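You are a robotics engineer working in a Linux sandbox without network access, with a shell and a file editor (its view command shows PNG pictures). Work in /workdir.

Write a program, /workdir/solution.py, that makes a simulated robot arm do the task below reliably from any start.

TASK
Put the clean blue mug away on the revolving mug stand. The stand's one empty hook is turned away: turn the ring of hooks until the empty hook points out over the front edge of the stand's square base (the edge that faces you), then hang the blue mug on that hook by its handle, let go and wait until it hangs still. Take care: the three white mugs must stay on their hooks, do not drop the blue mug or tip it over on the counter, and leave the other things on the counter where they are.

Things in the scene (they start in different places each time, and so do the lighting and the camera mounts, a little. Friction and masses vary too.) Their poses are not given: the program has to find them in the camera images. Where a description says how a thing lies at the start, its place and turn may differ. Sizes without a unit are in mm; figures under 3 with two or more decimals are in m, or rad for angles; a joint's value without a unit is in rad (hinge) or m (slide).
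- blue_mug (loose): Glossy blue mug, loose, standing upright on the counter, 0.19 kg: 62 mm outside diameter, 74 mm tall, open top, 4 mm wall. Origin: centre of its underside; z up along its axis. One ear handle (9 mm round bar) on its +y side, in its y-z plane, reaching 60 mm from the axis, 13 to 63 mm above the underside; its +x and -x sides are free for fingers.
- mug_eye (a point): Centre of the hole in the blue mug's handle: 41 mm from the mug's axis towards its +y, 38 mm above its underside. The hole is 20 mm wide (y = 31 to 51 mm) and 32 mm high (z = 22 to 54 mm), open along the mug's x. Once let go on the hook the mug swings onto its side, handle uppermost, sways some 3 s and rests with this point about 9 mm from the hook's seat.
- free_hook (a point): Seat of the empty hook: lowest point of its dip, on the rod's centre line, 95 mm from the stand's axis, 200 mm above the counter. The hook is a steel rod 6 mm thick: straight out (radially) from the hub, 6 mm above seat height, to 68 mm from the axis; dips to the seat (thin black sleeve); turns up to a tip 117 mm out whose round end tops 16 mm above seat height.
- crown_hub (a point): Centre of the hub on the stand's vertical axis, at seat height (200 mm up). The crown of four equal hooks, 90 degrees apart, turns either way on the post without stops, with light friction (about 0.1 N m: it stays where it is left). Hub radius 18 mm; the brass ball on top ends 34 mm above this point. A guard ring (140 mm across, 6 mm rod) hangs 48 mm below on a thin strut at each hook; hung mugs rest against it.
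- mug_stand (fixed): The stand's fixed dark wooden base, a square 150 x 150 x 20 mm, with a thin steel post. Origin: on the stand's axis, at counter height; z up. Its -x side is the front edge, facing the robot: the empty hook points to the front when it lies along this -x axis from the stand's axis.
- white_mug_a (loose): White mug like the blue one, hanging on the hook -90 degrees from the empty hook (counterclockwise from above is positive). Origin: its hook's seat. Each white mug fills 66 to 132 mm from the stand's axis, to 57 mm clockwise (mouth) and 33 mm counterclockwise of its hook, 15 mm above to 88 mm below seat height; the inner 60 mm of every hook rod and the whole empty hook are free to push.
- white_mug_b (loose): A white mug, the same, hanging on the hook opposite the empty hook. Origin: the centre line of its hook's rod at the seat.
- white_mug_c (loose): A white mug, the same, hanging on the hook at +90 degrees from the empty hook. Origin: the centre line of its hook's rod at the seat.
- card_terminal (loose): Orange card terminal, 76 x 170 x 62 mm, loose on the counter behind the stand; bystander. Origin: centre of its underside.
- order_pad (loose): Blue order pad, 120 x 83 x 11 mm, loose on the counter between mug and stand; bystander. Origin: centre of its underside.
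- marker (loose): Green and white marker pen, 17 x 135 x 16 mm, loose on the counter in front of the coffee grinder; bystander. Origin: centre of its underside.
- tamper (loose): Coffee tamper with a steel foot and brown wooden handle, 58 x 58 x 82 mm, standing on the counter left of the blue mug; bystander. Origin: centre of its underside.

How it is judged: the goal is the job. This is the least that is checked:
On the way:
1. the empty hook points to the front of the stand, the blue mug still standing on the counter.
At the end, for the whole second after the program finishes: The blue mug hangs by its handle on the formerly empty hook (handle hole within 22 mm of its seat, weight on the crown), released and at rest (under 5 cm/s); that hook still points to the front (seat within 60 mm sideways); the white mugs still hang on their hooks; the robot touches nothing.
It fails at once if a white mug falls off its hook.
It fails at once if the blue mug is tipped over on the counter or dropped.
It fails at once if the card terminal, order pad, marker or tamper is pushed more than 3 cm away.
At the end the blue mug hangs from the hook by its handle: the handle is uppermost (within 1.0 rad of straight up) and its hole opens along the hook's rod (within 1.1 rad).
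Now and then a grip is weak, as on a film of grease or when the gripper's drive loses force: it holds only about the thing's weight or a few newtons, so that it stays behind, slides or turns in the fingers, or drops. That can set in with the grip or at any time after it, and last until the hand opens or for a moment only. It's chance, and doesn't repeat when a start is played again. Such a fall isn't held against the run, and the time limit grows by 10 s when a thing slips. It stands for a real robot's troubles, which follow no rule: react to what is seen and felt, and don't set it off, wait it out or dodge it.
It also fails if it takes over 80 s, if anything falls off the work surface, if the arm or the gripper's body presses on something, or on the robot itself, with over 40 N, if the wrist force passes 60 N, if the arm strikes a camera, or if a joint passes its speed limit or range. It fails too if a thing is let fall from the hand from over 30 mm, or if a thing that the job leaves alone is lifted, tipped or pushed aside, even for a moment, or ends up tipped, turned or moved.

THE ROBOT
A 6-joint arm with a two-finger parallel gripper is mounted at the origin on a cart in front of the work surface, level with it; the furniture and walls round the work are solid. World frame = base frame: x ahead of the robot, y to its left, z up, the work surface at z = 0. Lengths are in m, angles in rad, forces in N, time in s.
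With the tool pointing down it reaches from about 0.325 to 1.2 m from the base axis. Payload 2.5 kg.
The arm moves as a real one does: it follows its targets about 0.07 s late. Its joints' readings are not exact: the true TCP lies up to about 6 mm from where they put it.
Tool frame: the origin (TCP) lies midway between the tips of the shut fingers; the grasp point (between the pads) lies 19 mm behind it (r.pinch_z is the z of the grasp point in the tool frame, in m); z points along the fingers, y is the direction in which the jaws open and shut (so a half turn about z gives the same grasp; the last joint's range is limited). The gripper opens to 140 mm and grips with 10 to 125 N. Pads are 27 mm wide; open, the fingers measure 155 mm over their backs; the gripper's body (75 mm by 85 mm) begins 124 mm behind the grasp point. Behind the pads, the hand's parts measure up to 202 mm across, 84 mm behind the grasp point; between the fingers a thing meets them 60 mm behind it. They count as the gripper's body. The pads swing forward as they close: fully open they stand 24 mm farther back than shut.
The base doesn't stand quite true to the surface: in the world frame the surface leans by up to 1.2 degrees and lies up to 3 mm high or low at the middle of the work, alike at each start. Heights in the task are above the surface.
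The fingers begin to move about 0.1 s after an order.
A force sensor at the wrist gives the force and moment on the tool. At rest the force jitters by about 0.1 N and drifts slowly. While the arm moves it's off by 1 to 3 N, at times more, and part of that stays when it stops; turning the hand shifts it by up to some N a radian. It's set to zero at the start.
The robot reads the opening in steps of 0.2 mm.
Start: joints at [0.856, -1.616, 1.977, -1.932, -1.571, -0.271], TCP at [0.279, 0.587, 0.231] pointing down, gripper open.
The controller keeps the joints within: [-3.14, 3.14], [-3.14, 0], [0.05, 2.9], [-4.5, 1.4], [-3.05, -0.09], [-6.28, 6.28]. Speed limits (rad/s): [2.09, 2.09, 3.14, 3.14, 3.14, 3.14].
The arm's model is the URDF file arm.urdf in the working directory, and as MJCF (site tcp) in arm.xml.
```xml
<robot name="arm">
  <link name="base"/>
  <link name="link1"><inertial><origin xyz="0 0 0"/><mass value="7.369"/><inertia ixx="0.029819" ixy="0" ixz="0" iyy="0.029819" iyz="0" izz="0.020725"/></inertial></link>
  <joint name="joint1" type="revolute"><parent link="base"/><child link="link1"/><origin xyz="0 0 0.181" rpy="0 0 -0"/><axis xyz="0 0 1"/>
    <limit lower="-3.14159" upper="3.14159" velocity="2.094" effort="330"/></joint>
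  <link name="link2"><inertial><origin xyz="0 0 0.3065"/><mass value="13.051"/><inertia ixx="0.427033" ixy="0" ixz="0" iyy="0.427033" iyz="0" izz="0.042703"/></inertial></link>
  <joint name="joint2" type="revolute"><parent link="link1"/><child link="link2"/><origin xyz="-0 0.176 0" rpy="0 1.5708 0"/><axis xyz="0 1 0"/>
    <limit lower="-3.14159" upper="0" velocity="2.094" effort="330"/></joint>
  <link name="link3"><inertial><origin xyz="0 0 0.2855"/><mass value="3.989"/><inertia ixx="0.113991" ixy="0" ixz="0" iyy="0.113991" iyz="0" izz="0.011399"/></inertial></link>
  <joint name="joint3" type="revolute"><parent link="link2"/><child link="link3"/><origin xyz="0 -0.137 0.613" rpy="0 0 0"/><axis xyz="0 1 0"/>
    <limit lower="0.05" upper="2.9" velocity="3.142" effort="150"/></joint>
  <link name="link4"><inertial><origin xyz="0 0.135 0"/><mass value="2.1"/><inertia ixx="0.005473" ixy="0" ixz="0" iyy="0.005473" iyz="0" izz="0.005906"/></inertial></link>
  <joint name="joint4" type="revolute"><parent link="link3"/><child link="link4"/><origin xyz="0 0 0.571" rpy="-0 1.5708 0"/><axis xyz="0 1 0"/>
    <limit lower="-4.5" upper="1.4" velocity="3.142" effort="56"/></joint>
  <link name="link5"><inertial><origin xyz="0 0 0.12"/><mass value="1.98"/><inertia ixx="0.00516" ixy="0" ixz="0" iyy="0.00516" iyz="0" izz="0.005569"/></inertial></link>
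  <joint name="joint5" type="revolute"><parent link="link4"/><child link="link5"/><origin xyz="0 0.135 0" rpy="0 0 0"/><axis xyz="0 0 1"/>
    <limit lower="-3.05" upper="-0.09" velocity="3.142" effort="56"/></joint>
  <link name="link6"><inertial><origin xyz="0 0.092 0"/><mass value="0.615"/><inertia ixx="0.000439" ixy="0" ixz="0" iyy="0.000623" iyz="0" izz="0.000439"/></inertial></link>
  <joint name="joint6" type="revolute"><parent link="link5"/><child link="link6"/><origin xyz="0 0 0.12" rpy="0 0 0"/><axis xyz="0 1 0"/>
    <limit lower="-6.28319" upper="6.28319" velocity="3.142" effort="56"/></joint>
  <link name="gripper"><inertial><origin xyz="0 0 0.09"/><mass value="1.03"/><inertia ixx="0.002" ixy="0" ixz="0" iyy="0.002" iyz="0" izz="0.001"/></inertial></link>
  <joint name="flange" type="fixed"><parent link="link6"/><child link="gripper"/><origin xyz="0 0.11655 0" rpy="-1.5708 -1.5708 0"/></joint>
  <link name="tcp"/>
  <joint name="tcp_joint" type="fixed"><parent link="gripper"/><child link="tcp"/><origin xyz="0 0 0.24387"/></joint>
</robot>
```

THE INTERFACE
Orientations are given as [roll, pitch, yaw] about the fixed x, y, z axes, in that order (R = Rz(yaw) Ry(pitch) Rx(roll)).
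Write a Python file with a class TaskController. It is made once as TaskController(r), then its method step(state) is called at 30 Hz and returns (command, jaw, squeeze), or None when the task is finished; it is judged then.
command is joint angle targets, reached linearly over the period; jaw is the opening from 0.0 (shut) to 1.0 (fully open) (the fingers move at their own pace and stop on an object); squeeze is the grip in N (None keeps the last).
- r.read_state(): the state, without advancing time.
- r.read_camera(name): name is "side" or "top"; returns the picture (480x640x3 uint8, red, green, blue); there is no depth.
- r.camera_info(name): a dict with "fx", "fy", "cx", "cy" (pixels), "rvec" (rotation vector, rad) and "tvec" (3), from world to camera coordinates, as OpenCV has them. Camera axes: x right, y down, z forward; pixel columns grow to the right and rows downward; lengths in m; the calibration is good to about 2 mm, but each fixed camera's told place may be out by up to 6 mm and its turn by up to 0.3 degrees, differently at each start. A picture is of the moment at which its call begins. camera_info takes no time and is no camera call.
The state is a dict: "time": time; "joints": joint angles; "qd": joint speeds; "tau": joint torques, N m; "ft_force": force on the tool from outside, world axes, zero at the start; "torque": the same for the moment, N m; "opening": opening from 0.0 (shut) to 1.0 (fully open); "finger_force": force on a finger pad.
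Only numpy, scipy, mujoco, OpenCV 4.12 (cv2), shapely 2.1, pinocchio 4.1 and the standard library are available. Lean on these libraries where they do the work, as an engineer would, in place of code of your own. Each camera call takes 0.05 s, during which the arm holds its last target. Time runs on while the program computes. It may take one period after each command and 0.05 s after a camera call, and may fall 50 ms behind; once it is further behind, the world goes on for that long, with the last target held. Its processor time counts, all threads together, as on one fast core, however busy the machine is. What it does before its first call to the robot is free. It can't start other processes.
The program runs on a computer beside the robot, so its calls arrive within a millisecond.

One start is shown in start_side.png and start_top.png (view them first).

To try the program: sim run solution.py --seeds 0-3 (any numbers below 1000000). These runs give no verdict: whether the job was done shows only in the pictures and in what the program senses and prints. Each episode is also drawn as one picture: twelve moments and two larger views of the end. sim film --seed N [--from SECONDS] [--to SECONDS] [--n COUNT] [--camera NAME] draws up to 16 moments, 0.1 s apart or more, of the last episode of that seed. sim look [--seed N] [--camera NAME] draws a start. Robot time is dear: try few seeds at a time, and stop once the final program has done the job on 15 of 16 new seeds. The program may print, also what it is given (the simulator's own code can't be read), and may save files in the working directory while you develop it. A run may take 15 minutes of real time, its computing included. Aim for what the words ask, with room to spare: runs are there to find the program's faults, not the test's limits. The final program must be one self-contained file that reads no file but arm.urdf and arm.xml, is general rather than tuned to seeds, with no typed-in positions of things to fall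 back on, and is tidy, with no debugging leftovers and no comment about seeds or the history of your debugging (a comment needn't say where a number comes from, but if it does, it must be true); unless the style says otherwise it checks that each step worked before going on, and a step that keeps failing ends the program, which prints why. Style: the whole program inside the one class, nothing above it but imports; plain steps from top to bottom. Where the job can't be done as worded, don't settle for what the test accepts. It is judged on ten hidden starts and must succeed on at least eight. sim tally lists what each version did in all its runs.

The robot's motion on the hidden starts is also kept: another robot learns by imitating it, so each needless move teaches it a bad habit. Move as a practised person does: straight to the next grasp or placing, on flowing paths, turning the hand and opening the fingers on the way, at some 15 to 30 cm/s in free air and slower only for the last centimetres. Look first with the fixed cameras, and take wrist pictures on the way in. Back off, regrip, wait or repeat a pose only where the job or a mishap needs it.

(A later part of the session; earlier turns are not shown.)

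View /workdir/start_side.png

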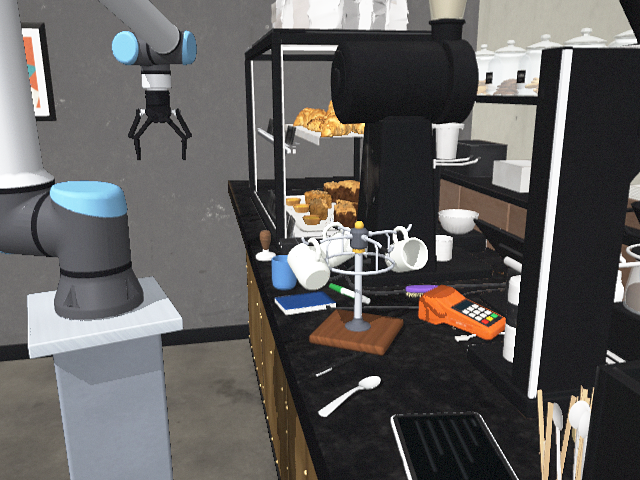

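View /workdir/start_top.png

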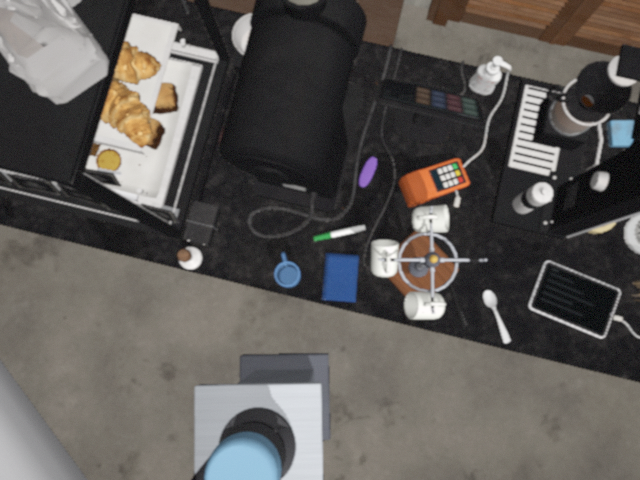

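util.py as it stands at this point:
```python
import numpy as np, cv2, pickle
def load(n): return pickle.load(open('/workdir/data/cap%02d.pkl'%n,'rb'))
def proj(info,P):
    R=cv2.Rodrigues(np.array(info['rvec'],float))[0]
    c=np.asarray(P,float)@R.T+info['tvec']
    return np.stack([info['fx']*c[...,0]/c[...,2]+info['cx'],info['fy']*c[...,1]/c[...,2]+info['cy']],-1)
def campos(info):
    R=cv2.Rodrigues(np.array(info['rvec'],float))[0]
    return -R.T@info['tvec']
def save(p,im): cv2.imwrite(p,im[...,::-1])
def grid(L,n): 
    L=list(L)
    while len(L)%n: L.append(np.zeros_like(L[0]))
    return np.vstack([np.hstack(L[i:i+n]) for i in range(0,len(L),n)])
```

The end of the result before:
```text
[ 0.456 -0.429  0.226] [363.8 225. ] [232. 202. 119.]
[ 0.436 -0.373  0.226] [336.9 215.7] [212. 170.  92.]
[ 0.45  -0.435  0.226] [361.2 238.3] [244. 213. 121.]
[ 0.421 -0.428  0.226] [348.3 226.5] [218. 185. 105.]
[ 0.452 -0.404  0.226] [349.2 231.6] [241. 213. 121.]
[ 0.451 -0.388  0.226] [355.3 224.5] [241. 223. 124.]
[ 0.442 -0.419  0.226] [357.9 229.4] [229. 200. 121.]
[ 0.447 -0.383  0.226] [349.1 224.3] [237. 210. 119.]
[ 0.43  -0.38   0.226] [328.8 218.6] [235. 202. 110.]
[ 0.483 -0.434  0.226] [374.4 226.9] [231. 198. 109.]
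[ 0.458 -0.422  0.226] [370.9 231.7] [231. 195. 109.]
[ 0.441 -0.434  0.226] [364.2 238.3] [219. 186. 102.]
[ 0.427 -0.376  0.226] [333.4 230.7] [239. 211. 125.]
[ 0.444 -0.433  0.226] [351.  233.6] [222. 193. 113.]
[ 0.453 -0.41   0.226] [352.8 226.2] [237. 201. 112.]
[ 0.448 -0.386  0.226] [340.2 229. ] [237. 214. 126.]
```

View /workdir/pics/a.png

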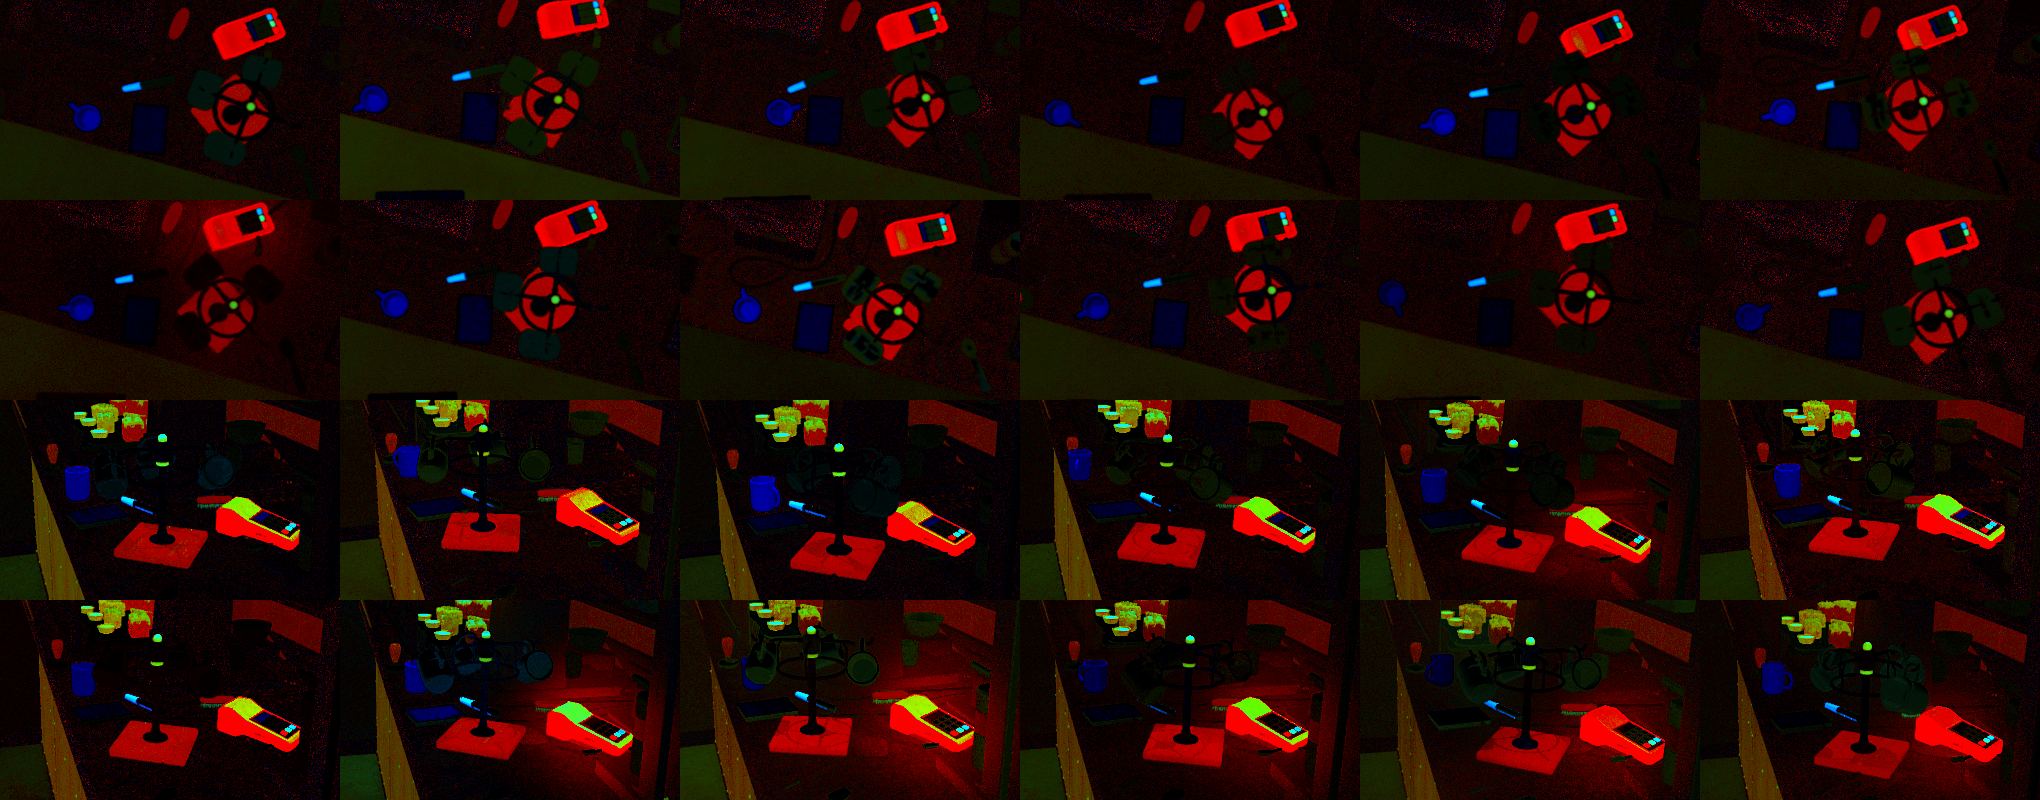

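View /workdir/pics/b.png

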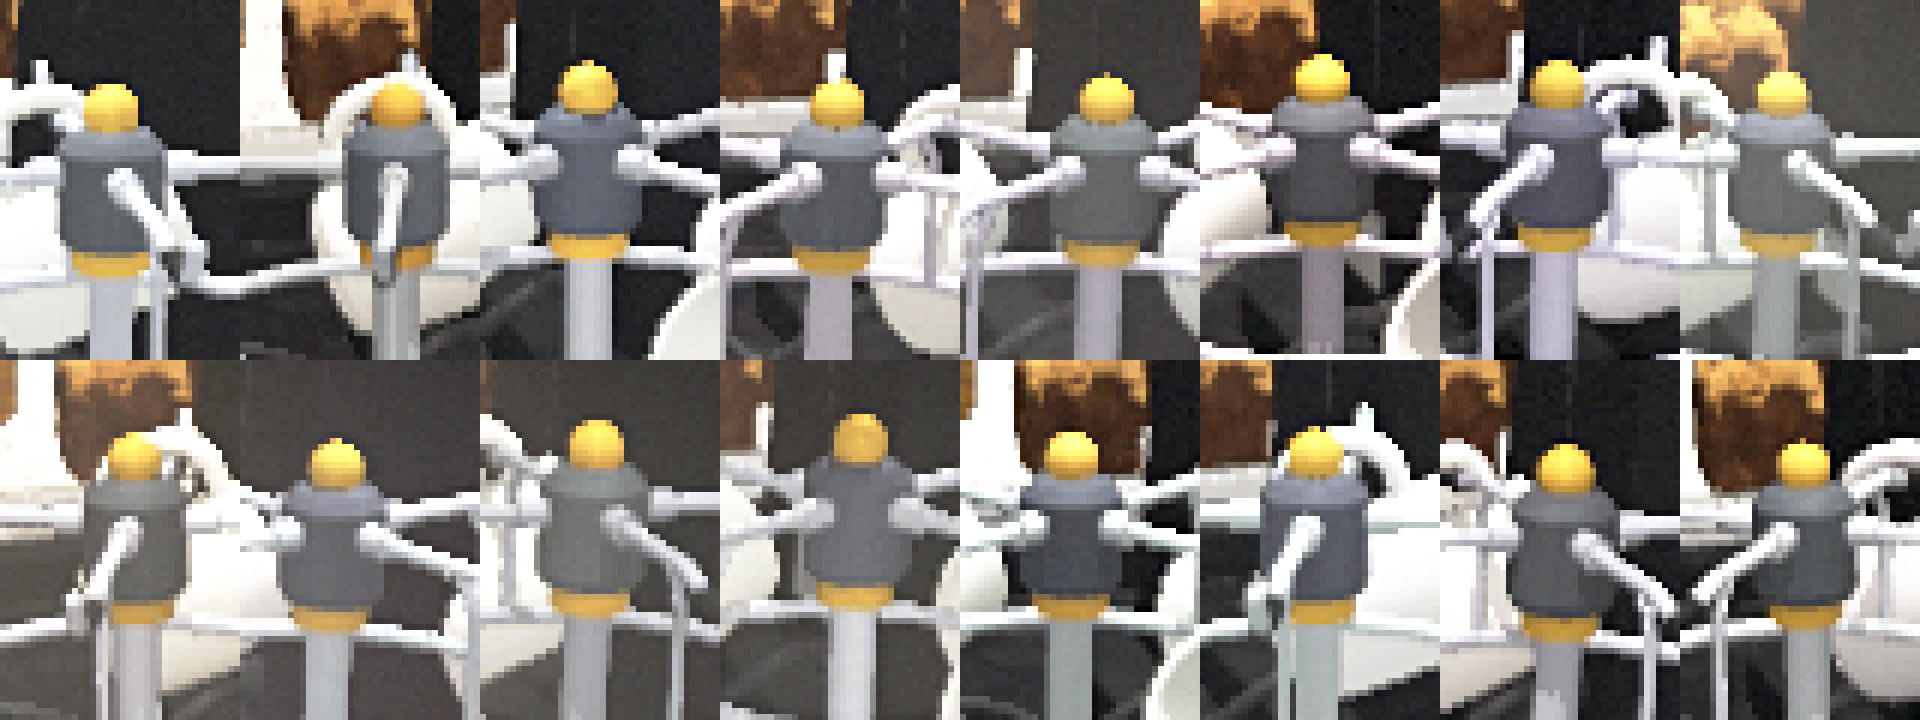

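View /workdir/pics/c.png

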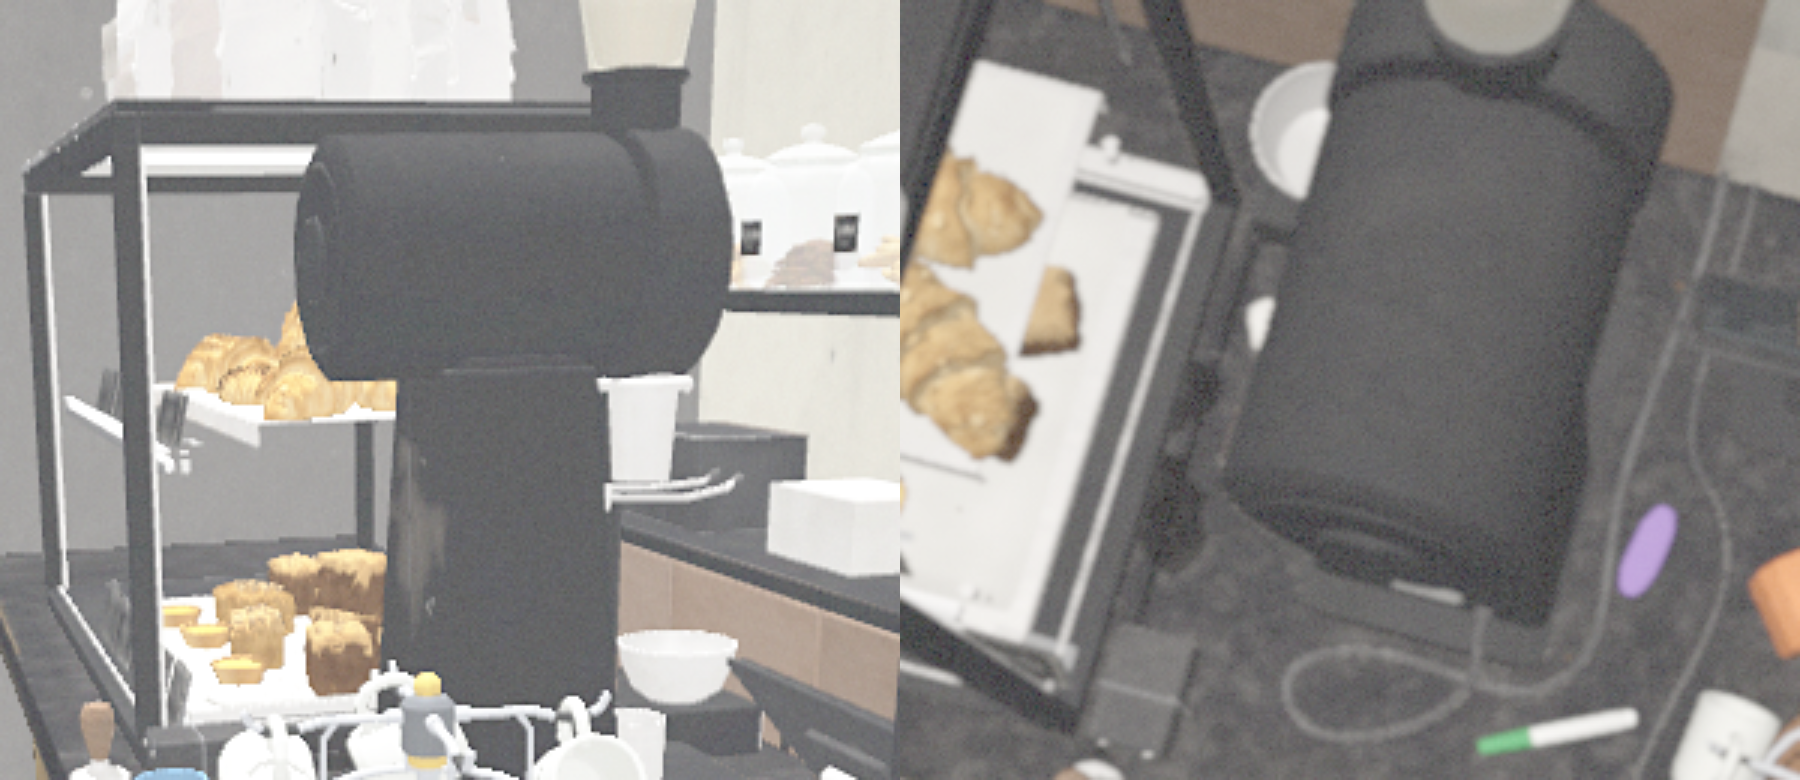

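```bash
cd /workdir; cat > solution.py <<'E'
import cv2
import mujoco
import numpy as np
from scipy import ndimage, optimize
from scipy.spatial.transform import Rotation


class TaskController:
    """Turns the mug stand's empty hook to the front and hangs the blue mug on it.

    A hand pose is [x, y, z, yaw, lean]: the TCP, the heading of the line along which the jaws
    move, and the turn about that line away from pointing straight down.
    A mug pose is (origin, rotation matrix). The steps are generators that yield one command
    per control period.
    """

    DT = 1 / 30
    UP = np.array([0.0, 0.0, 1.0])

    # Stand. Heights are from the seat, radii from the axis.
    SEAT_HEIGHT = 0.200
    BALL_Z = 0.025
    HOOK_R = (0.018, 0.068, 0.095, 0.114)
    HOOK_Z = (0.006, 0.006, 0.000, 0.013)

    # Mug, in its own frame.
    MUG_RADIUS = 0.031
    MUG_HEIGHT = 0.074
    EYE = np.array([0.0, 0.041, 0.038])

    # Hand and motion.
    STROKE = 0.140
    GRASP_Z = 0.034        # TCP above the mug's underside
    SQUEEZE = 40.0
    PUSH_R = 0.090         # where the shut fingers push the empty hook
    PUSH_GAP = 0.0105      # TCP to the rod's centre line while pushing
    HANG_LEAN = 0.52       # shows the handle to the top camera and shortens the mug's swing
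    AIM_R = 0.142          # the handle waits here, in front of the hook's tip
    RELEASE_R = 0.103      # nearest to the seat with the leaning mug clear of the guard ring
    FAST = 0.29
    TURN_RATE = 1.5
    TRIES = 3

    class Failure(Exception):
        """A step cannot be done; the message says why."""

    def __init__(self, r):
        self.r = r
        self.model = mujoco.MjModel.from_xml_path("arm.xml")
        self.data = mujoco.MjData(self.model)
        self.jaw = 1.0
        self.steps = self.job()

    def step(self, state):
        self.state = state
        try:
            return next(self.steps, None)
        except self.Failure as failure:
            print(f"Stopped at {state['time']:.1f} s: {failure}")
            return None

    # ------------------------------------------------------------------ the job

    def job(self):
        self.q = np.array(self.state["joints"])
        position, rotation = self.forward(self.q)
        self.pose = np.r_[position, np.arctan2(rotation[1, 1], rotation[0, 1]), 0.0]
        self.survey()

        for _ in range(self.TRIES):
            yield from self.turn_crown()
            if (yield from self.reach_for_mug(check_hook=True)):
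                break
        else:
            raise self.Failure("the empty hook does not stay at the front")

        for _ in range(self.TRIES + 1):
            if (yield from self.grip()) and (yield from self.carry()) and (yield from self.thread()):
                break
            yield from self.recover()
        else:
            raise self.Failure("the mug keeps slipping or missing the hook")

        yield from self.let_go()
        yield from self.wait_until_still()
        print(f"The blue mug hangs on the front hook after {self.state['time']:.1f} s.")

    def survey(self):
        """Finds the stand, its front, the empty hook and the mug in the two fixed cameras."""
        self.cameras = {}
        for name in ("top", "side"):
            info = self.r.camera_info(name)
            rotation = Rotation.from_rotvec(info["rvec"]).as_matrix()
            self.cameras[name] = {
                "R": rotation, "origin": -rotation.T @ info["tvec"],
                "f": np.array([info["fx"], info["fy"]]), "c": np.array([info["cx"], info["cy"]])}
        pictures = self.look()
        self.locate_hub(pictures)
        self.front = self.find_front(pictures)
        self.hook = self.find_empty_hook(pictures["top"])
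        self.mug = self.find_standing_mug(pictures["top"])
        if self.mug is None:
            raise self.Failure("no blue mug is standing on the counter")

    def turn_crown(self):
        """Pushes the empty hook round to the front with the shut fingers."""
        turn = self.wrap(self.front - self.hook)
        sense = np.sign(turn)
        yaw = self.nearest_yaw(self.hook + np.pi / 2, self.pose[3])

        def behind_hook(turned, gap, height):
            place = self.on_crown(self.PUSH_R, -sense * (self.PUSH_GAP + gap), height, self.hook + turned)
            return np.r_[place, yaw + turned, 0.0]

        above = behind_hook(0.0, 0.024, 0.055)
        legs = []
        if self.pose[2] < above[2] - 0.06:
            legs.append((np.r_[self.pose[:2], above[2] - 0.06, self.pose[3:]], self.FAST))
        legs += self.round_the_base(legs[-1][0] if legs else self.pose, above)
        legs += [(behind_hook(0.0, 0.020, -0.008), 0.15), (behind_hook(0.0, 0.006, -0.014), 0.07)]
        for turned in np.linspace(0.0, turn, 25):
            from_ends = min(abs(turned), abs(turn - turned))
            legs.append((behind_hook(turned, 0.0, -0.014), min(0.10, 0.04 + 0.25 * from_ends)))
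        self.jaw = 0.0
        if not (yield from self.follow(self.plan(legs), force_limit=15.0)):
            raise self.Failure("the hand met something stiff while turning the crown")
        self.hook += turn
        self.push_sense = sense

    def reach_for_mug(self, check_hook=False):
        """Brings the open fingers round the mug. False if the hook turns out not to be at the front."""
        handle = self.mug[1][:, 1]
        heading = np.arctan2(handle[1], handle[0])
        yaw = self.nearest_yaw(heading - np.pi / 2, self.pose[3])
        grasp = np.r_[self.mug[0] + self.GRASP_Z * self.UP, yaw, 0.0]
        hover = grasp + [0, 0, 0.075, 0, 0]
        legs = []
        if check_hook:
            clear = self.on_crown(self.PUSH_R, -self.push_sense * (self.PUSH_GAP + 0.008), 0.01)
            legs.append((np.r_[clear, self.pose[3:]], 0.10))
            legs.append((np.r_[clear + 0.04 * self.UP, self.pose[3:]], 0.2))
            away = hover[:2] - clear[:2]
            away = clear[:2] + 0.10 * away / np.linalg.norm(away)
            legs.append((np.r_[away, clear[2] + 0.04, np.nan, 0.0], self.FAST))
        legs += [(hover, self.FAST), (grasp + [0, 0, 0.02, 0, 0], 0.14), (grasp, 0.08)]
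        path = self.plan(legs)
        opens = np.argmax(path[:, 2] > self.hub[2] + 0.03) if check_hook else 0
        arrives = np.argmin(np.linalg.norm(path[:, :3] - hover[:3], axis=1))
        yield from self.follow(path[:opens])
        self.jaw = 0.104 / self.STROKE
        yield from self.follow(path[opens:arrives])

        path = path[arrives:]
        if check_hook:
            pushed_to = self.hook
            self.hook = self.find_empty_hook(self.look("top")["top"])
            if abs(self.wrap(self.hook - self.front)) > 0.2:
                return False
            # The hook lies where the fingers left it, which ties the cameras to the arm.
            offset = self.on_crown(self.PUSH_R, 0, 0, pushed_to) - self.on_crown(self.PUSH_R, 0, 0)
            self.shift_scene(offset)
            path[:, :3] += self.ramp(len(path), 8) * offset
        if not (yield from self.follow(path, force_limit=12.0)):
            raise self.Failure("a finger came down on something beside the mug")
        return True

    def grip(self):
        """Shuts the fingers on the mug's free sides. False if they do not hold its body."""
        self.jaw = 0.0
        for _ in range(60):
            before = self.state["opening"]
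            yield self.command()
            if self.state["finger_force"] > 0.5 * self.SQUEEZE and abs(self.state["opening"] - before) < 0.003:
                break
        self.picked_at = self.pose.copy()
        position, rotation = self.frame(self.pose)
        self.in_hand = (rotation.T @ (self.mug[0] - position), rotation.T @ self.mug[1])
        return self.holding()

    def carry(self):
        """Takes the mug to just in front of the hook's tip. False if it is lost on the way."""
        aim = self.hand_for_eye(self.AIM_R, 0.020)
        passing = np.r_[self.on_crown(0.170, -0.020, 0.040), np.nan, np.nan]
        lifted = self.pose + [0, 0, 0.045, 0, 0]
        legs = [(self.pose + [0, 0, 0.01, 0, 0], 0.08), (lifted, 0.18), (passing, self.FAST), (aim, 0.14)]
        passing[3:] = aim[3] - 0.1 * (aim[3] - lifted[3]), 0.4 * aim[4]
        return (yield from self.follow(self.plan(legs), force_limit=15.0, held=True))

    def thread(self):
        """Measures the mug against the hook and slides the handle over the tip. False if the mug has to be regripped."""
        for _ in range(self.TRIES):
            yield from self.settle()
            if not self.measure_held_mug():
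                return False
            legs = [(self.hand_for_eye(0.128, 0.018), 0.06),
                    (self.hand_for_eye(0.114, 0.012), 0.05),
                    (self.hand_for_eye(self.RELEASE_R, self.rod_height(self.RELEASE_R) - 0.006), 0.04)]
            path = self.plan(legs, blend=0.25)
            if (yield from self.follow(path, force_limit=8.0, held=True)):
                yield from self.settle()
                if self.measure_held_mug() and self.rod_in_hole(self.held_mug()):
                    return True
            if not self.holding():
                return False
            yield from self.follow(self.plan([(legs[1][0], 0.05), (path[0], 0.08)], blend=0.25))
        return False

    def recover(self):
        raise self.Failure("recover")
        yield

    def let_go(self):
        """Opens the fingers and draws them back along their own length."""
        self.jaw = 0.092 / self.STROKE
        for _ in range(45):
            yield self.command()
            if self.state["opening"] * self.STROKE > 0.078:
                break
        else:
            raise self.Failure("the fingers do not open")
        back = self.frame(self.pose)[1][:, 2]
        yield from self.follow(self.plan([(self.pose + np.r_[0.10 * back, 0, 0], 0.18)]))

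    def wait_until_still(self):
        """Watches the mug until it stops swaying, then checks how it and the white mugs hang."""
        seen = []
        while len(seen) < 5 or np.ptp(seen[-5:], axis=0).max() > 0.4:
            if len(seen) > 70:
                raise self.Failure("the mug does not come to rest")
            yield from self.settle(2)
            points = self.blue_outline("top", self.look("top")["top"], self.on_crown(0.1, 0, -0.04))
            if len(points) < 20:
                raise self.Failure("the mug has fallen off the hook")
            seen.append(points.mean(axis=0))
        pictures = self.look()
        self.hook = self.find_empty_hook(pictures["top"])
        rotation = self.turned(self.hook + np.pi, 1.25)
        mug, _ = self.fit_mug(pictures, (self.on_crown(0.097, 0, -0.007) - rotation @ self.EYE, rotation))
        eye = mug[0] + mug[1] @ self.EYE
        if np.linalg.norm(eye - self.on_crown(0.095, 0, 0)) > 0.02:
            raise self.Failure("the mug's handle is not in the hook's dip")
        if abs(self.wrap(self.hook - self.front)) > 0.4:
            raise self.Failure("the hook has turned away from the front")

    # ------------------------------------------------------------------ geometry

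    @staticmethod
    def wrap(angle):
        return (angle + np.pi) % (2 * np.pi) - np.pi

    def nearest_yaw(self, yaw, near):
        """The one of the two equal jaw headings that lies nearest to `near`."""
        return near + self.wrap(2 * (yaw - near)) / 2

    @staticmethod
    def turned(yaw, lean):
        return Rotation.from_euler("xz", [lean, yaw]).as_matrix()

    def frame(self, pose):
        """The TCP with axes x along the jaws' travel and z back along the fingers."""
        return pose[:3], self.turned(pose[3], pose[4])

    def on_crown(self, out, across, up, angle=None):
        """Points given along a hook (the empty one by default), counterclockwise of it, and above its seat."""
        angle = self.hook if angle is None else angle
        cos, sin = np.cos(angle), np.sin(angle)
        return self.hub + np.stack(np.broadcast_arrays(out * cos - across * sin, out * sin + across * cos, up), -1)

    def rod_height(self, out):
        return np.interp(out, self.HOOK_R, self.HOOK_Z)

    def held_mug(self):
        position, rotation = self.frame(self.pose)
        return position + rotation @ self.in_hand[0], rotation @ self.in_hand[1]

    def hand_for_eye(self, out, up):
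        """The hand pose that puts the handle's hole on the hook's line, the mug's body counterclockwise of it."""
        origin, rotation = self.in_hand
        twist = np.arctan2(rotation[1, 0], rotation[0, 0])
        sense = np.sign(rotation[0, 0])
        slip = np.arctan2(-sense * rotation[1, 2], rotation[2, 2])
        yaw = self.pose[3] + self.wrap(self.hook + np.pi - twist - self.pose[3])
        lean = sense * np.clip(self.HANG_LEAN - slip, 0.3, 0.8)
        eye = self.turned(yaw, lean) @ (origin + rotation @ self.EYE)
        return np.r_[self.on_crown(out, 0.0, up) - eye, yaw, lean]

    def rod_in_hole(self, mug):
        """Whether the hook passes through the handle's hole with its tip beyond the handle."""
        origin, rotation = mug
        eye = origin + rotation @ self.EYE
        out = np.linalg.norm((eye - self.hub)[:2])
        rod = rotation.T @ (self.on_crown(out, 0.0, self.rod_height(out)) - eye)
        return out < 0.108 and abs(rod[1]) < 0.011 and abs(rod[2]) < 0.017

    # ------------------------------------------------------------------ motion

    def forward(self, q):
        self.data.qpos[:] = q
        mujoco.mj_kinematics(self.model, self.data)
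        mujoco.mj_comPos(self.model, self.data)
        return self.data.site_xpos[0].copy(), self.data.site_xmat[0].reshape(3, 3).copy()

    def inverse(self, pose):
        position, rotation = self.frame(pose)
        tool = rotation @ np.array([[0, 1, 0], [1, 0, 0], [0, 0, -1]])
        q, jacobian = self.q.copy(), np.zeros((6, 6))
        for _ in range(3):
            at, facing = self.forward(q)
            mujoco.mj_jacSite(self.model, self.data, jacobian[:3], jacobian[3:], 0)
            q += np.linalg.solve(jacobian, np.r_[position - at, Rotation.from_matrix(tool @ facing.T).as_rotvec()])
        if np.abs(q - self.q).max() > 2.0 * self.DT:
            raise self.Failure("the path is out of the arm's reach")
        return q

    def command(self):
        return self.q, self.jaw, self.SQUEEZE

    def round_the_base(self, start, end):
        """Legs along the straight line, bowed out where it would come too near the arm's base."""
        poses = np.linspace(start, end, 16)[1:]
        reach = np.linalg.norm(poses[:, :2], axis=1)
        poses[:-1, :2] *= np.maximum(1.0, 0.38 / reach[:-1])[:, None]
        return [(pose, self.FAST) for pose in poses]

    def plan(self, legs, blend=0.4):
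        """One pose per period through the (pose, speed) legs, corners rounded over `blend` seconds.

        Angles given as NaN are spread evenly along the way.
        """
        poses = np.array([self.pose] + [pose for pose, _ in legs])
        lengths = np.linalg.norm(np.diff(poses[:, :3], axis=0), axis=1)
        along = np.r_[0.0, np.cumsum(lengths)]
        for angles in poses[:, 3:].T:
            known = ~np.isnan(angles)
            angles[~known] = np.interp(along[~known], along[known], angles[known])
        turns = np.linalg.norm(np.diff(poses[:, 3:], axis=0), axis=1)
        times = np.r_[0.0, np.cumsum(np.maximum(lengths / [speed for _, speed in legs], turns / self.TURN_RATE))]
        window = np.hanning(round(blend / self.DT) + 2)[1:-1]
        ticks = np.arange(2 - len(window), times[-1] / self.DT + len(window)) * self.DT
        return np.column_stack([np.convolve(np.interp(ticks, times, values), window / window.sum(), "valid")
                                for values in poses.T])

    @staticmethod
    def ramp(count, rise):
        return 0.5 - 0.5 * np.cos(np.pi * np.minimum(np.arange(1, count + 1) / min(rise, count), 1.0))[:, None]

    def follow(self, path, force_limit=np.inf, held=False):
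        """Runs a path. False if the wrist force changes by over the limit or the held mug is lost."""
        force = np.array(self.state["ft_force"])
        for pose in path:
            self.q, self.pose = self.inverse(pose), pose.copy()
            yield self.command()
            if np.linalg.norm(self.state["ft_force"] - force) > force_limit or (held and not self.holding()):
                return False
        return True

    def settle(self, periods=3):
        for _ in range(periods):
            yield self.command()

    def holding(self):
        return abs(self.state["opening"] * self.STROKE - 2 * self.MUG_RADIUS) < 0.008

    # ------------------------------------------------------------------ cameras

    def look(self, *names):
        return {name: self.r.read_camera(name) for name in names or self.cameras}

    def project(self, name, points):
        camera = self.cameras[name]
        local = (points - camera["origin"]) @ camera["R"].T
        return camera["f"] * local[..., :2] / local[..., 2:] + camera["c"]

    def ray(self, name, pixel):
        camera = self.cameras[name]
        direction = camera["R"].T @ np.r_[(pixel - camera["c"]) / camera["f"], 1.0]
        return direction / np.linalg.norm(direction)

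    def at_height(self, name, pixel, z):
        origin, direction = self.cameras[name]["origin"], self.ray(name, pixel)
        return origin + direction * (z - origin[2]) / direction[2]

    def sample(self, name, channel, points):
        pixels = self.project(name, points)
        return ndimage.map_coordinates(channel, [pixels[..., 1], pixels[..., 0]], output=float, order=1)

    def crop(self, name, picture, point, half):
        """The colour planes of a square round a point's image, and the square's corner."""
        corner = np.clip(np.round(self.project(name, point)).astype(int) - half,
                         0, np.array(picture.shape[1::-1]) - 2 * half)
        patch = picture[corner[1]:corner[1] + 2 * half, corner[0]:corner[0] + 2 * half]
        return cv2.split(patch.astype(np.float32)), corner

    def shift_scene(self, offset):
        self.hub = self.hub + offset
        self.mug = (self.mug[0] + offset, self.mug[1])
        for camera in self.cameras.values():
            camera["origin"] = camera["origin"] + offset

    # ------------------------------------------------------------------ seeing the stand

    def locate_hub(self, pictures):
        """Triangulates the brass ball, then moves each camera so that both agree on it exactly."""
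        ball_height = self.SEAT_HEIGHT + self.BALL_Z
        pixels = {"top": self.ball_from_top(pictures["top"])}
        pixels["side"] = self.ball_from_side(pictures["side"], self.at_height("top", pixels["top"], ball_height))
        across = {name: np.eye(3) - np.outer(*[self.ray(name, pixel)] * 2) for name, pixel in pixels.items()}
        ball = np.linalg.solve(
            sum(across.values()) + np.outer(self.UP, self.UP),
            sum(across[name] @ self.cameras[name]["origin"] for name in across) + ball_height * self.UP)
        for name, camera in self.cameras.items():
            camera["origin"] = camera["origin"] + across[name] @ (ball - camera["origin"])
        self.hub = ball - self.BALL_Z * self.UP

    def ball_from_top(self, picture):
        """The small yellow spot that has the steel guard ring round it."""
        red, green, blue = cv2.split(picture.astype(np.float32))
        yellow = np.minimum(green - blue, 3 * (green - blue) - 2 * (red - green))
        _, labels, stats, centres = cv2.connectedComponentsWithStats((yellow > 40).astype(np.uint8))
        angles = np.linspace(0, 2 * np.pi, 48, endpoint=False)
        circle = np.column_stack([np.cos(angles), np.sin(angles), np.zeros(48)])
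        best, best_contrast = None, 20.0
        for label in np.flatnonzero((stats[:, 4] > 8) & (stats[:, 4] < 120)):
            centre = self.at_height("top", centres[label], self.SEAT_HEIGHT + self.BALL_Z)
            centre[2] = self.SEAT_HEIGHT - 0.048
            ring, inside = (self.sample("top", blue, centre + radius * circle) for radius in (0.070, 0.056))
            contrast = np.percentile(ring - inside, 35)
            if contrast > best_contrast:
                best, best_contrast = label, contrast
        if best is None:
            raise self.Failure("the mug stand is not in the top picture")
        rows, columns = np.nonzero(labels == best)
        return np.average(np.column_stack([columns, rows]), axis=0, weights=yellow[rows, columns] - 40)

    def ball_from_side(self, picture, near):
        """Matches the yellow ball and collar, with the grey hub between them."""
        zoom = 4
        (red, green, blue), corner = self.crop("side", picture, near - 0.02 * self.UP, 40)
        yellow = np.clip((green - blue) / (green + 20) - 0.15, 0, 0.2)
        yellow = cv2.resize(yellow, None, fx=zoom, fy=zoom, interpolation=cv2.INTER_LINEAR)
        centre = self.project("side", near)
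        scale = zoom * np.linalg.norm(self.project("side", near - 0.05 * self.UP) - centre) / 0.05
        right, down = np.meshgrid(np.arange(-36, 37) / scale, np.arange(-24, 128) / scale)
        ball = (np.hypot(right, down) < 0.009) & (down < 0.007)
        collar = (abs(right) < 0.012) & (abs(down - 0.0525) < 0.004)
        template = (ball + 0.3 * collar).astype(np.float32)
        _, match, _, at = cv2.minMaxLoc(cv2.matchTemplate(yellow, template, cv2.TM_CCOEFF_NORMED))
        if match < 0.3:
            raise self.Failure("the stand's hub is not in the side picture")
        return corner + (np.array(at) + [36.5, 24.5]) / zoom - 0.5

    def find_front(self, pictures):
        """The heading of the base's edge that faces the robot, from the brown base's outline."""
        toward_robot = np.arctan2(-self.hub[1], -self.hub[0])
        headings = toward_robot + np.radians(np.arange(-45, 45, 0.5))
        sides = (headings[:, None] + np.arange(4) * np.pi / 2)[..., None]
        along = np.linspace(-0.068, 0.068, 18)
        score = np.zeros(len(headings))
        for name, picture in pictures.items():
            red, green, _ = cv2.split(picture.astype(np.float32))
            brown = np.clip((red - green) / (red + green + 20), 0.05, 0.15)
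            for out, weight in ((0.068, 1), (0.072, 1), (0.078, -1), (0.082, -1)):
                for up in (0.002, 0.018):
                    edges = self.on_crown(out, along, up - self.SEAT_HEIGHT, sides)
                    score += weight * self.sample(name, brown, edges).sum(axis=(1, 2))
        return headings[np.argmax(ndimage.gaussian_filter1d(score, 4, mode="wrap"))]

    def find_empty_hook(self, picture):
        """The heading of the hook that has no white mug, from the four bright rods."""
        white = np.ascontiguousarray(picture[..., 2]), np.ascontiguousarray(picture[..., 0])
        white = np.minimum(*white)
        quarters = np.arange(4) * np.pi / 2
        headings = np.radians(np.arange(0, 90, 0.25))
        rods = self.on_crown(np.linspace(0.028, 0.060, 12), 0.0, 0.006, (headings[:, None] + quarters)[..., None])
        score = self.sample("top", white, rods).mean(axis=(1, 2))
        hooks = headings[np.argmax(ndimage.gaussian_filter1d(score, 6, mode="wrap"))] + quarters
        out, across = np.meshgrid(np.linspace(0.085, 0.115, 5), np.linspace(-0.035, 0.02, 8))
        mugs = np.median(self.sample("top", white, self.on_crown(out.ravel(), across.ravel(), -0.03, hooks[:, None])), 1)
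        empty, dimmest_mug = np.sort(mugs)[:2]
        if dimmest_mug < 0.6 * mugs.max() or empty > 0.8 * dimmest_mug:
            raise self.Failure("the crown does not show three white mugs and one other hook")
        return hooks[np.argmin(mugs)]

    # ------------------------------------------------------------------ seeing the mug

    @staticmethod
    def mug_blue(red, green, blue):
        """Blueness, and where it has the mug's hue; the order pad's blue holds less green."""
        blueness = blue - red
        hue = cv2.blur(green - red, (3, 3)) > 0.43 * cv2.blur(blueness, (3, 3))
        return blueness, (blueness > 25) & (blue > green + 5) & hue

    def blue_outline(self, name, picture, near):
        """Sub-pixel points on the outline of the mug-blue patch round a point."""
        zoom = 3
        planes, corner = self.crop(name, picture, near, 48)
        blueness, mask = self.mug_blue(*planes)
        count, labels, stats, _ = cv2.connectedComponentsWithStats(mask.astype(np.uint8))
        if count < 2 or stats[1:, 4].max() < 80:
            return np.zeros((0, 2))
        mask = (labels == 1 + np.argmax(stats[1:, 4])).astype(np.uint8)
        level = np.minimum(cv2.dilate(blueness * mask, np.ones((5, 5))), np.median(blueness[mask > 0]))
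        share = cv2.dilate(mask, np.ones((3, 3))) * blueness / np.maximum(level, 1)
        inside = cv2.resize(share, None, fx=zoom, fy=zoom, interpolation=cv2.INTER_LINEAR) > 0.45
        outlines, _ = cv2.findContours(inside.astype(np.uint8), cv2.RETR_LIST, cv2.CHAIN_APPROX_NONE)
        return corner + (np.vstack(outlines)[::3, 0] + 0.5) / zoom - 0.5

    @staticmethod
    def hull_distance(points, corners):
        """Signed distance of image points from the convex hull of some corners, negative inside."""
        hull = corners[cv2.convexHull(corners.astype(np.float32), returnPoints=False)[:, 0]]
        edges = np.roll(hull, -1, axis=0) - hull
        normals = edges[:, ::-1] * [1, -1] / np.linalg.norm(edges, axis=1)[:, None]
        return (points @ normals.T - (hull * normals).sum(axis=1)).max(axis=1)

    def outline_distance(self, name, points, mug):
        """Signed distance, in pixels, of image points from the outline of the mug at a pose."""
        origin, rotation = mug
        around = np.linspace(0, 2 * np.pi, 24, endpoint=False)
        body = np.vstack([np.column_stack([radius * np.cos(around), radius * np.sin(around), np.full(24, z)])
                          for radius, z in ((self.MUG_RADIUS - 0.003, 0.0), (self.MUG_RADIUS, 0.004),
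                                            (self.MUG_RADIUS, self.MUG_HEIGHT - 0.001))])
        bend = np.linspace(-np.pi / 2, np.pi / 2, 40)
        ear = (abs(np.cos(bend)) ** 2.6 + abs(np.sin(bend)) ** 2.6) ** (-1 / 2.6)
        handle = np.column_stack([0 * bend, 0.031 + 0.0245 * ear * np.cos(bend), 0.038 + 0.0205 * ear * np.sin(bend)])
        body, handle = (self.project(name, origin + part @ rotation.T) for part in (body, handle))
        camera = self.cameras[name]
        bar = 0.0045 * camera["f"][0] / ((origin - camera["origin"]) @ camera["R"][2])
        to_handle = np.hypot(points[:, :1] - handle[:, 0], points[:, 1:] - handle[:, 1]).min(axis=1) - bar
        return np.minimum(self.hull_distance(points, body), to_handle)

    def fit_mug(self, pictures, guess, standing=False, fingers=()):
        """Fits the mug's outline to the pictures. Returns its pose and the share of outline points that agree.

        The mug may shift, twist about its axis and, unless standing, lean about its x axis.
        """
        origin, rotation = guess
        middle = self.UP * self.MUG_HEIGHT / 2
        outlines = {}
        for name, picture in pictures.items():
            points = self.blue_outline(name, picture, origin + rotation @ middle)
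            for finger in fingers:
                points = points[self.hull_distance(points, self.project(name, finger)) > 1.0]
            if len(points) < 20:
                return guess, 0.0
            outlines[name] = points

        def pose(change):
            x, y, twist, z, lean = np.r_[change, 0, 0][:5]
            facing = rotation @ Rotation.from_euler("zx", [twist, lean]).as_matrix()
            return origin + (rotation - facing) @ middle + 0.03 * np.array([x, y, z]), facing

        def misfit(change):
            mug = pose(change)
            return np.concatenate([self.outline_distance(name, points, mug) for name, points in outlines.items()])

        change = np.zeros(3 if standing else 5)
        for tolerance in (2.0, 0.6):
            change = optimize.least_squares(misfit, change, loss="cauchy", f_scale=tolerance,
                                            xtol=1e-2, ftol=1e-3, max_nfev=12).x
        return pose(change), np.mean(abs(misfit(change)) < 1.0)

    def find_standing_mug(self, picture):
        """The pose of the blue mug upright on the counter, or None."""
        _, mask = self.mug_blue(*cv2.split(picture.astype(np.float32)))
        _, _, stats, centres = cv2.connectedComponentsWithStats(mask.astype(np.uint8))
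        for centre in centres[(stats[:, 4] > 300) & (stats[:, 4] < 1100)]:
            near = self.at_height("top", centre, self.MUG_HEIGHT / 2)
            points = self.blue_outline("top", picture, near)
            if len(points) < 20:
                continue
            handle = self.at_height("top", points[np.argmax(np.linalg.norm(points - centre, axis=1))], near[2]) - near
            guess = near * [1, 1, 0], self.turned(np.arctan2(handle[1], handle[0]) - np.pi / 2, 0.0)
            mug, agreement = self.fit_mug({"top": picture}, guess, standing=True)
            if agreement > 0.8:
                return mug
        return None

    def measure_held_mug(self):
        """Updates where the mug sits in the hand. False if it is not seen there."""
        position, rotation = self.frame(self.pose)
        box = np.array([[x, y, z] for x in (0.031, 0.044) for y in (-0.014, 0.014) for z in (0.002, 0.08)])
        fingers = [position + (box * [side, 1, 1]) @ rotation.T for side in (-1, 1)]
        mug, agreement = self.fit_mug(self.look(), self.held_mug(), fingers=fingers)
        if agreement < 0.6:
            return False
        self.in_hand = (rotation.T @ (mug[0] - position), rotation.T @ mug[1])
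        return True
E
cat > off.py <<'E'
from util import *
import time,sys
from solution import TaskController as T
class Rb:
    def __init__(s,d): s.d=d
    def read_camera(s,n): return s.d[n]
    def camera_info(s,n): return s.d[n+'_info']
def draw(c,name,im,center,half,z,mug=None):
    uv=c.project(name,center).round().astype(int)-half
    o=cv2.resize(im[uv[1]:uv[1]+2*half,uv[0]:uv[0]+2*half],None,fx=z,fy=z,interpolation=cv2.INTER_NEAREST)
    def pt(P,col):
        for p in np.atleast_2d(P): cv2.circle(o,tuple(((p-uv+.5)*z).astype(int)),1,col,-1)
    r=np.linspace(.02,.114,15)
    pt(c.project(name,c.on_crown(r,0,c.rod_height(r))),(255,0,0))
    pt(c.project(name,c.hub+c.BALL_Z*c.UP),(255,0,0))
    pt(c.project(name,c.on_crown(.07,0,-.048,np.linspace(0,6.28,30))),(255,0,255))
    for k in range(4): pt(c.project(name,c.on_crown(.075,np.linspace(-.075,.075,9),-.18,c.front+k*np.pi/2)),(0,255,0) if k else (255,255,0))
    if mug is not None:
        g=np.stack(np.meshgrid(np.arange(2*half*z),np.arange(2*half*z)),-1).reshape(-1,2)
        dd=c.outline_distance(name,(g+.5)/z-.5+uv,mug).reshape(2*half*z,-1)
        o[abs(dd)<.6/z]=(255,0,0)
    return o
if __name__=='__main__':
  A=[];B=[];C=[]
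  for n in range(16):
    d=load(n);c=T(Rb(d))
    f=c.fit_mug
    def ff(*a,**k):
        r=f(*a,**k);print('  agree %.2f'%r[1],end='');return r
    c.fit_mug=ff
    t=time.process_time();c.survey();t=time.process_time()-t
    print(n,'t%.3f'%t,c.hub.round(4),'front %.1f hook %.1f rel %.1f'%(np.degrees(c.front),np.degrees(c.hook),np.degrees(c.front-np.arctan2(-c.hub[1],-c.hub[0]))),c.mug[0].round(3),(1e3*(c.cameras['side']['origin']-campos(d['side_info']))).round(1))
    A.append(draw(c,'top',d['top'],c.hub-[0,0,.05],62,4));B.append(draw(c,'side',d['side'],c.hub-[0,0,.09],82,3));C.append(draw(c,'top',d['top'],c.mug[0]+[0,0,.04],30,5,c.mug))
  save('pics/a.png',grid(A,4));save('pics/b.png',grid(B,4));save('pics/c.png',grid(C,6))
E
OMP_NUM_THREADS=1 python3 off.py
```

```text
  agree 0.31  agree 0.910 t0.073 [ 0.4316 -0.42    0.1899] front 132.3 hook 248.5 rel -3.5 [ 0.418 -0.051  0.   ] [ 24.5 -10.1  14.6]
  agree 0.40  agree 0.931 t0.053 [ 0.4135 -0.3642  0.1955] front 144.6 hook 237.2 rel 6.0 [0.438 0.065 0.   ] [22.3 -9.3  7.7]
  agree 0.19  agree 0.862 t0.046 [ 0.4296 -0.4246  0.1987] front 133.3 hook 192.0 rel -2.0 [ 0.42  -0.089  0.   ] [ 20.4 -10.    5.4]
  agree 0.30  agree 0.973 t0.053 [ 0.4199 -0.4282  0.1993] front 137.4 hook 209.5 rel 3.0 [0.436 0.054 0.   ] [ 1.1 -0.4  0.9]
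  agree 0.31  agree 1.004 t0.049 [ 0.4251 -0.3921  0.1945] front 128.3 hook 201.8 rel -9.0 [ 0.414 -0.057  0.   ] [ 27.2 -12.   10.2]
  agree 0.46  agree 0.935 t0.054 [ 0.4251 -0.3784  0.1933] front 133.8 hook 194.2 rel -4.5 [ 0.424 -0.052  0.   ] [ 26.1 -10.3  11.3]
  agree 0.48  agree 0.926 t0.055 [ 0.4234 -0.4107  0.1969] front 134.9 hook 220.8 rel -1.0 [ 0.423 -0.057  0.   ] [18.5 -8.7  6.4]
  agree 0.23  agree 0.927 t0.052 [ 0.4436 -0.3815  0.2008] front 135.3 hook 260.2 rel -4.0 [ 0.455 -0.013  0.   ] [ 2.8 -1.7 -0.3]
  agree 0.28  agree 0.938 t0.051 [ 0.4107 -0.3728  0.1959] front 142.3 hook 231.3 rel 4.5 [ 0.442 -0.022  0.   ] [19.6 -8.   7.3]
  agree 0.31  agree 0.889 t0.049 [ 0.4671 -0.42    0.2131] front 146.0 hook 277.8 rel 8.0 [ 0.449 -0.015  0.   ] [ 14.1 -10.8  -8.9]
  agree 0.32  agree 0.9810 t0.051 [ 0.4384 -0.4127  0.1964] front 137.7 hook 260.5 rel 1.0 [0.472 0.058 0.   ] [20.3 -9.9  7.6]
  agree 0.33  agree 0.9711 t0.059 [ 0.4242 -0.4278  0.1926] front 128.8 hook 197.5 rel -6.0 [0.427 0.03  0.   ] [17.2 -6.9 10.6]
  agree 0.41  agree 0.9112 t0.057 [ 0.4245 -0.3755  0.1998] front 130.5 hook 198.5 rel -8.0 [ 0.44  -0.032  0.   ] [ 2.3 -1.1  0.5]
  agree 0.33  agree 0.9313 t0.052 [ 0.4211 -0.4241  0.1928] front 133.8 hook 230.2 rel -1.0 [ 0.409 -0.088  0.   ] [23.5 -9.5 11. ]
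  agree 0.30  agree 0.9014 t0.051 [ 0.4327 -0.4039  0.1897] front 146.0 hook 262.2 rel 9.0 [0.454 0.075 0.   ] [20.7 -7.3 14. ]
  agree 0.33  agree 0.9315 t0.056 [ 0.4473 -0.3862  0.1987] front 128.2 hook 216.2 rel -11.0 [0.452 0.054 0.   ] [0.4 0.1 1.3]
```

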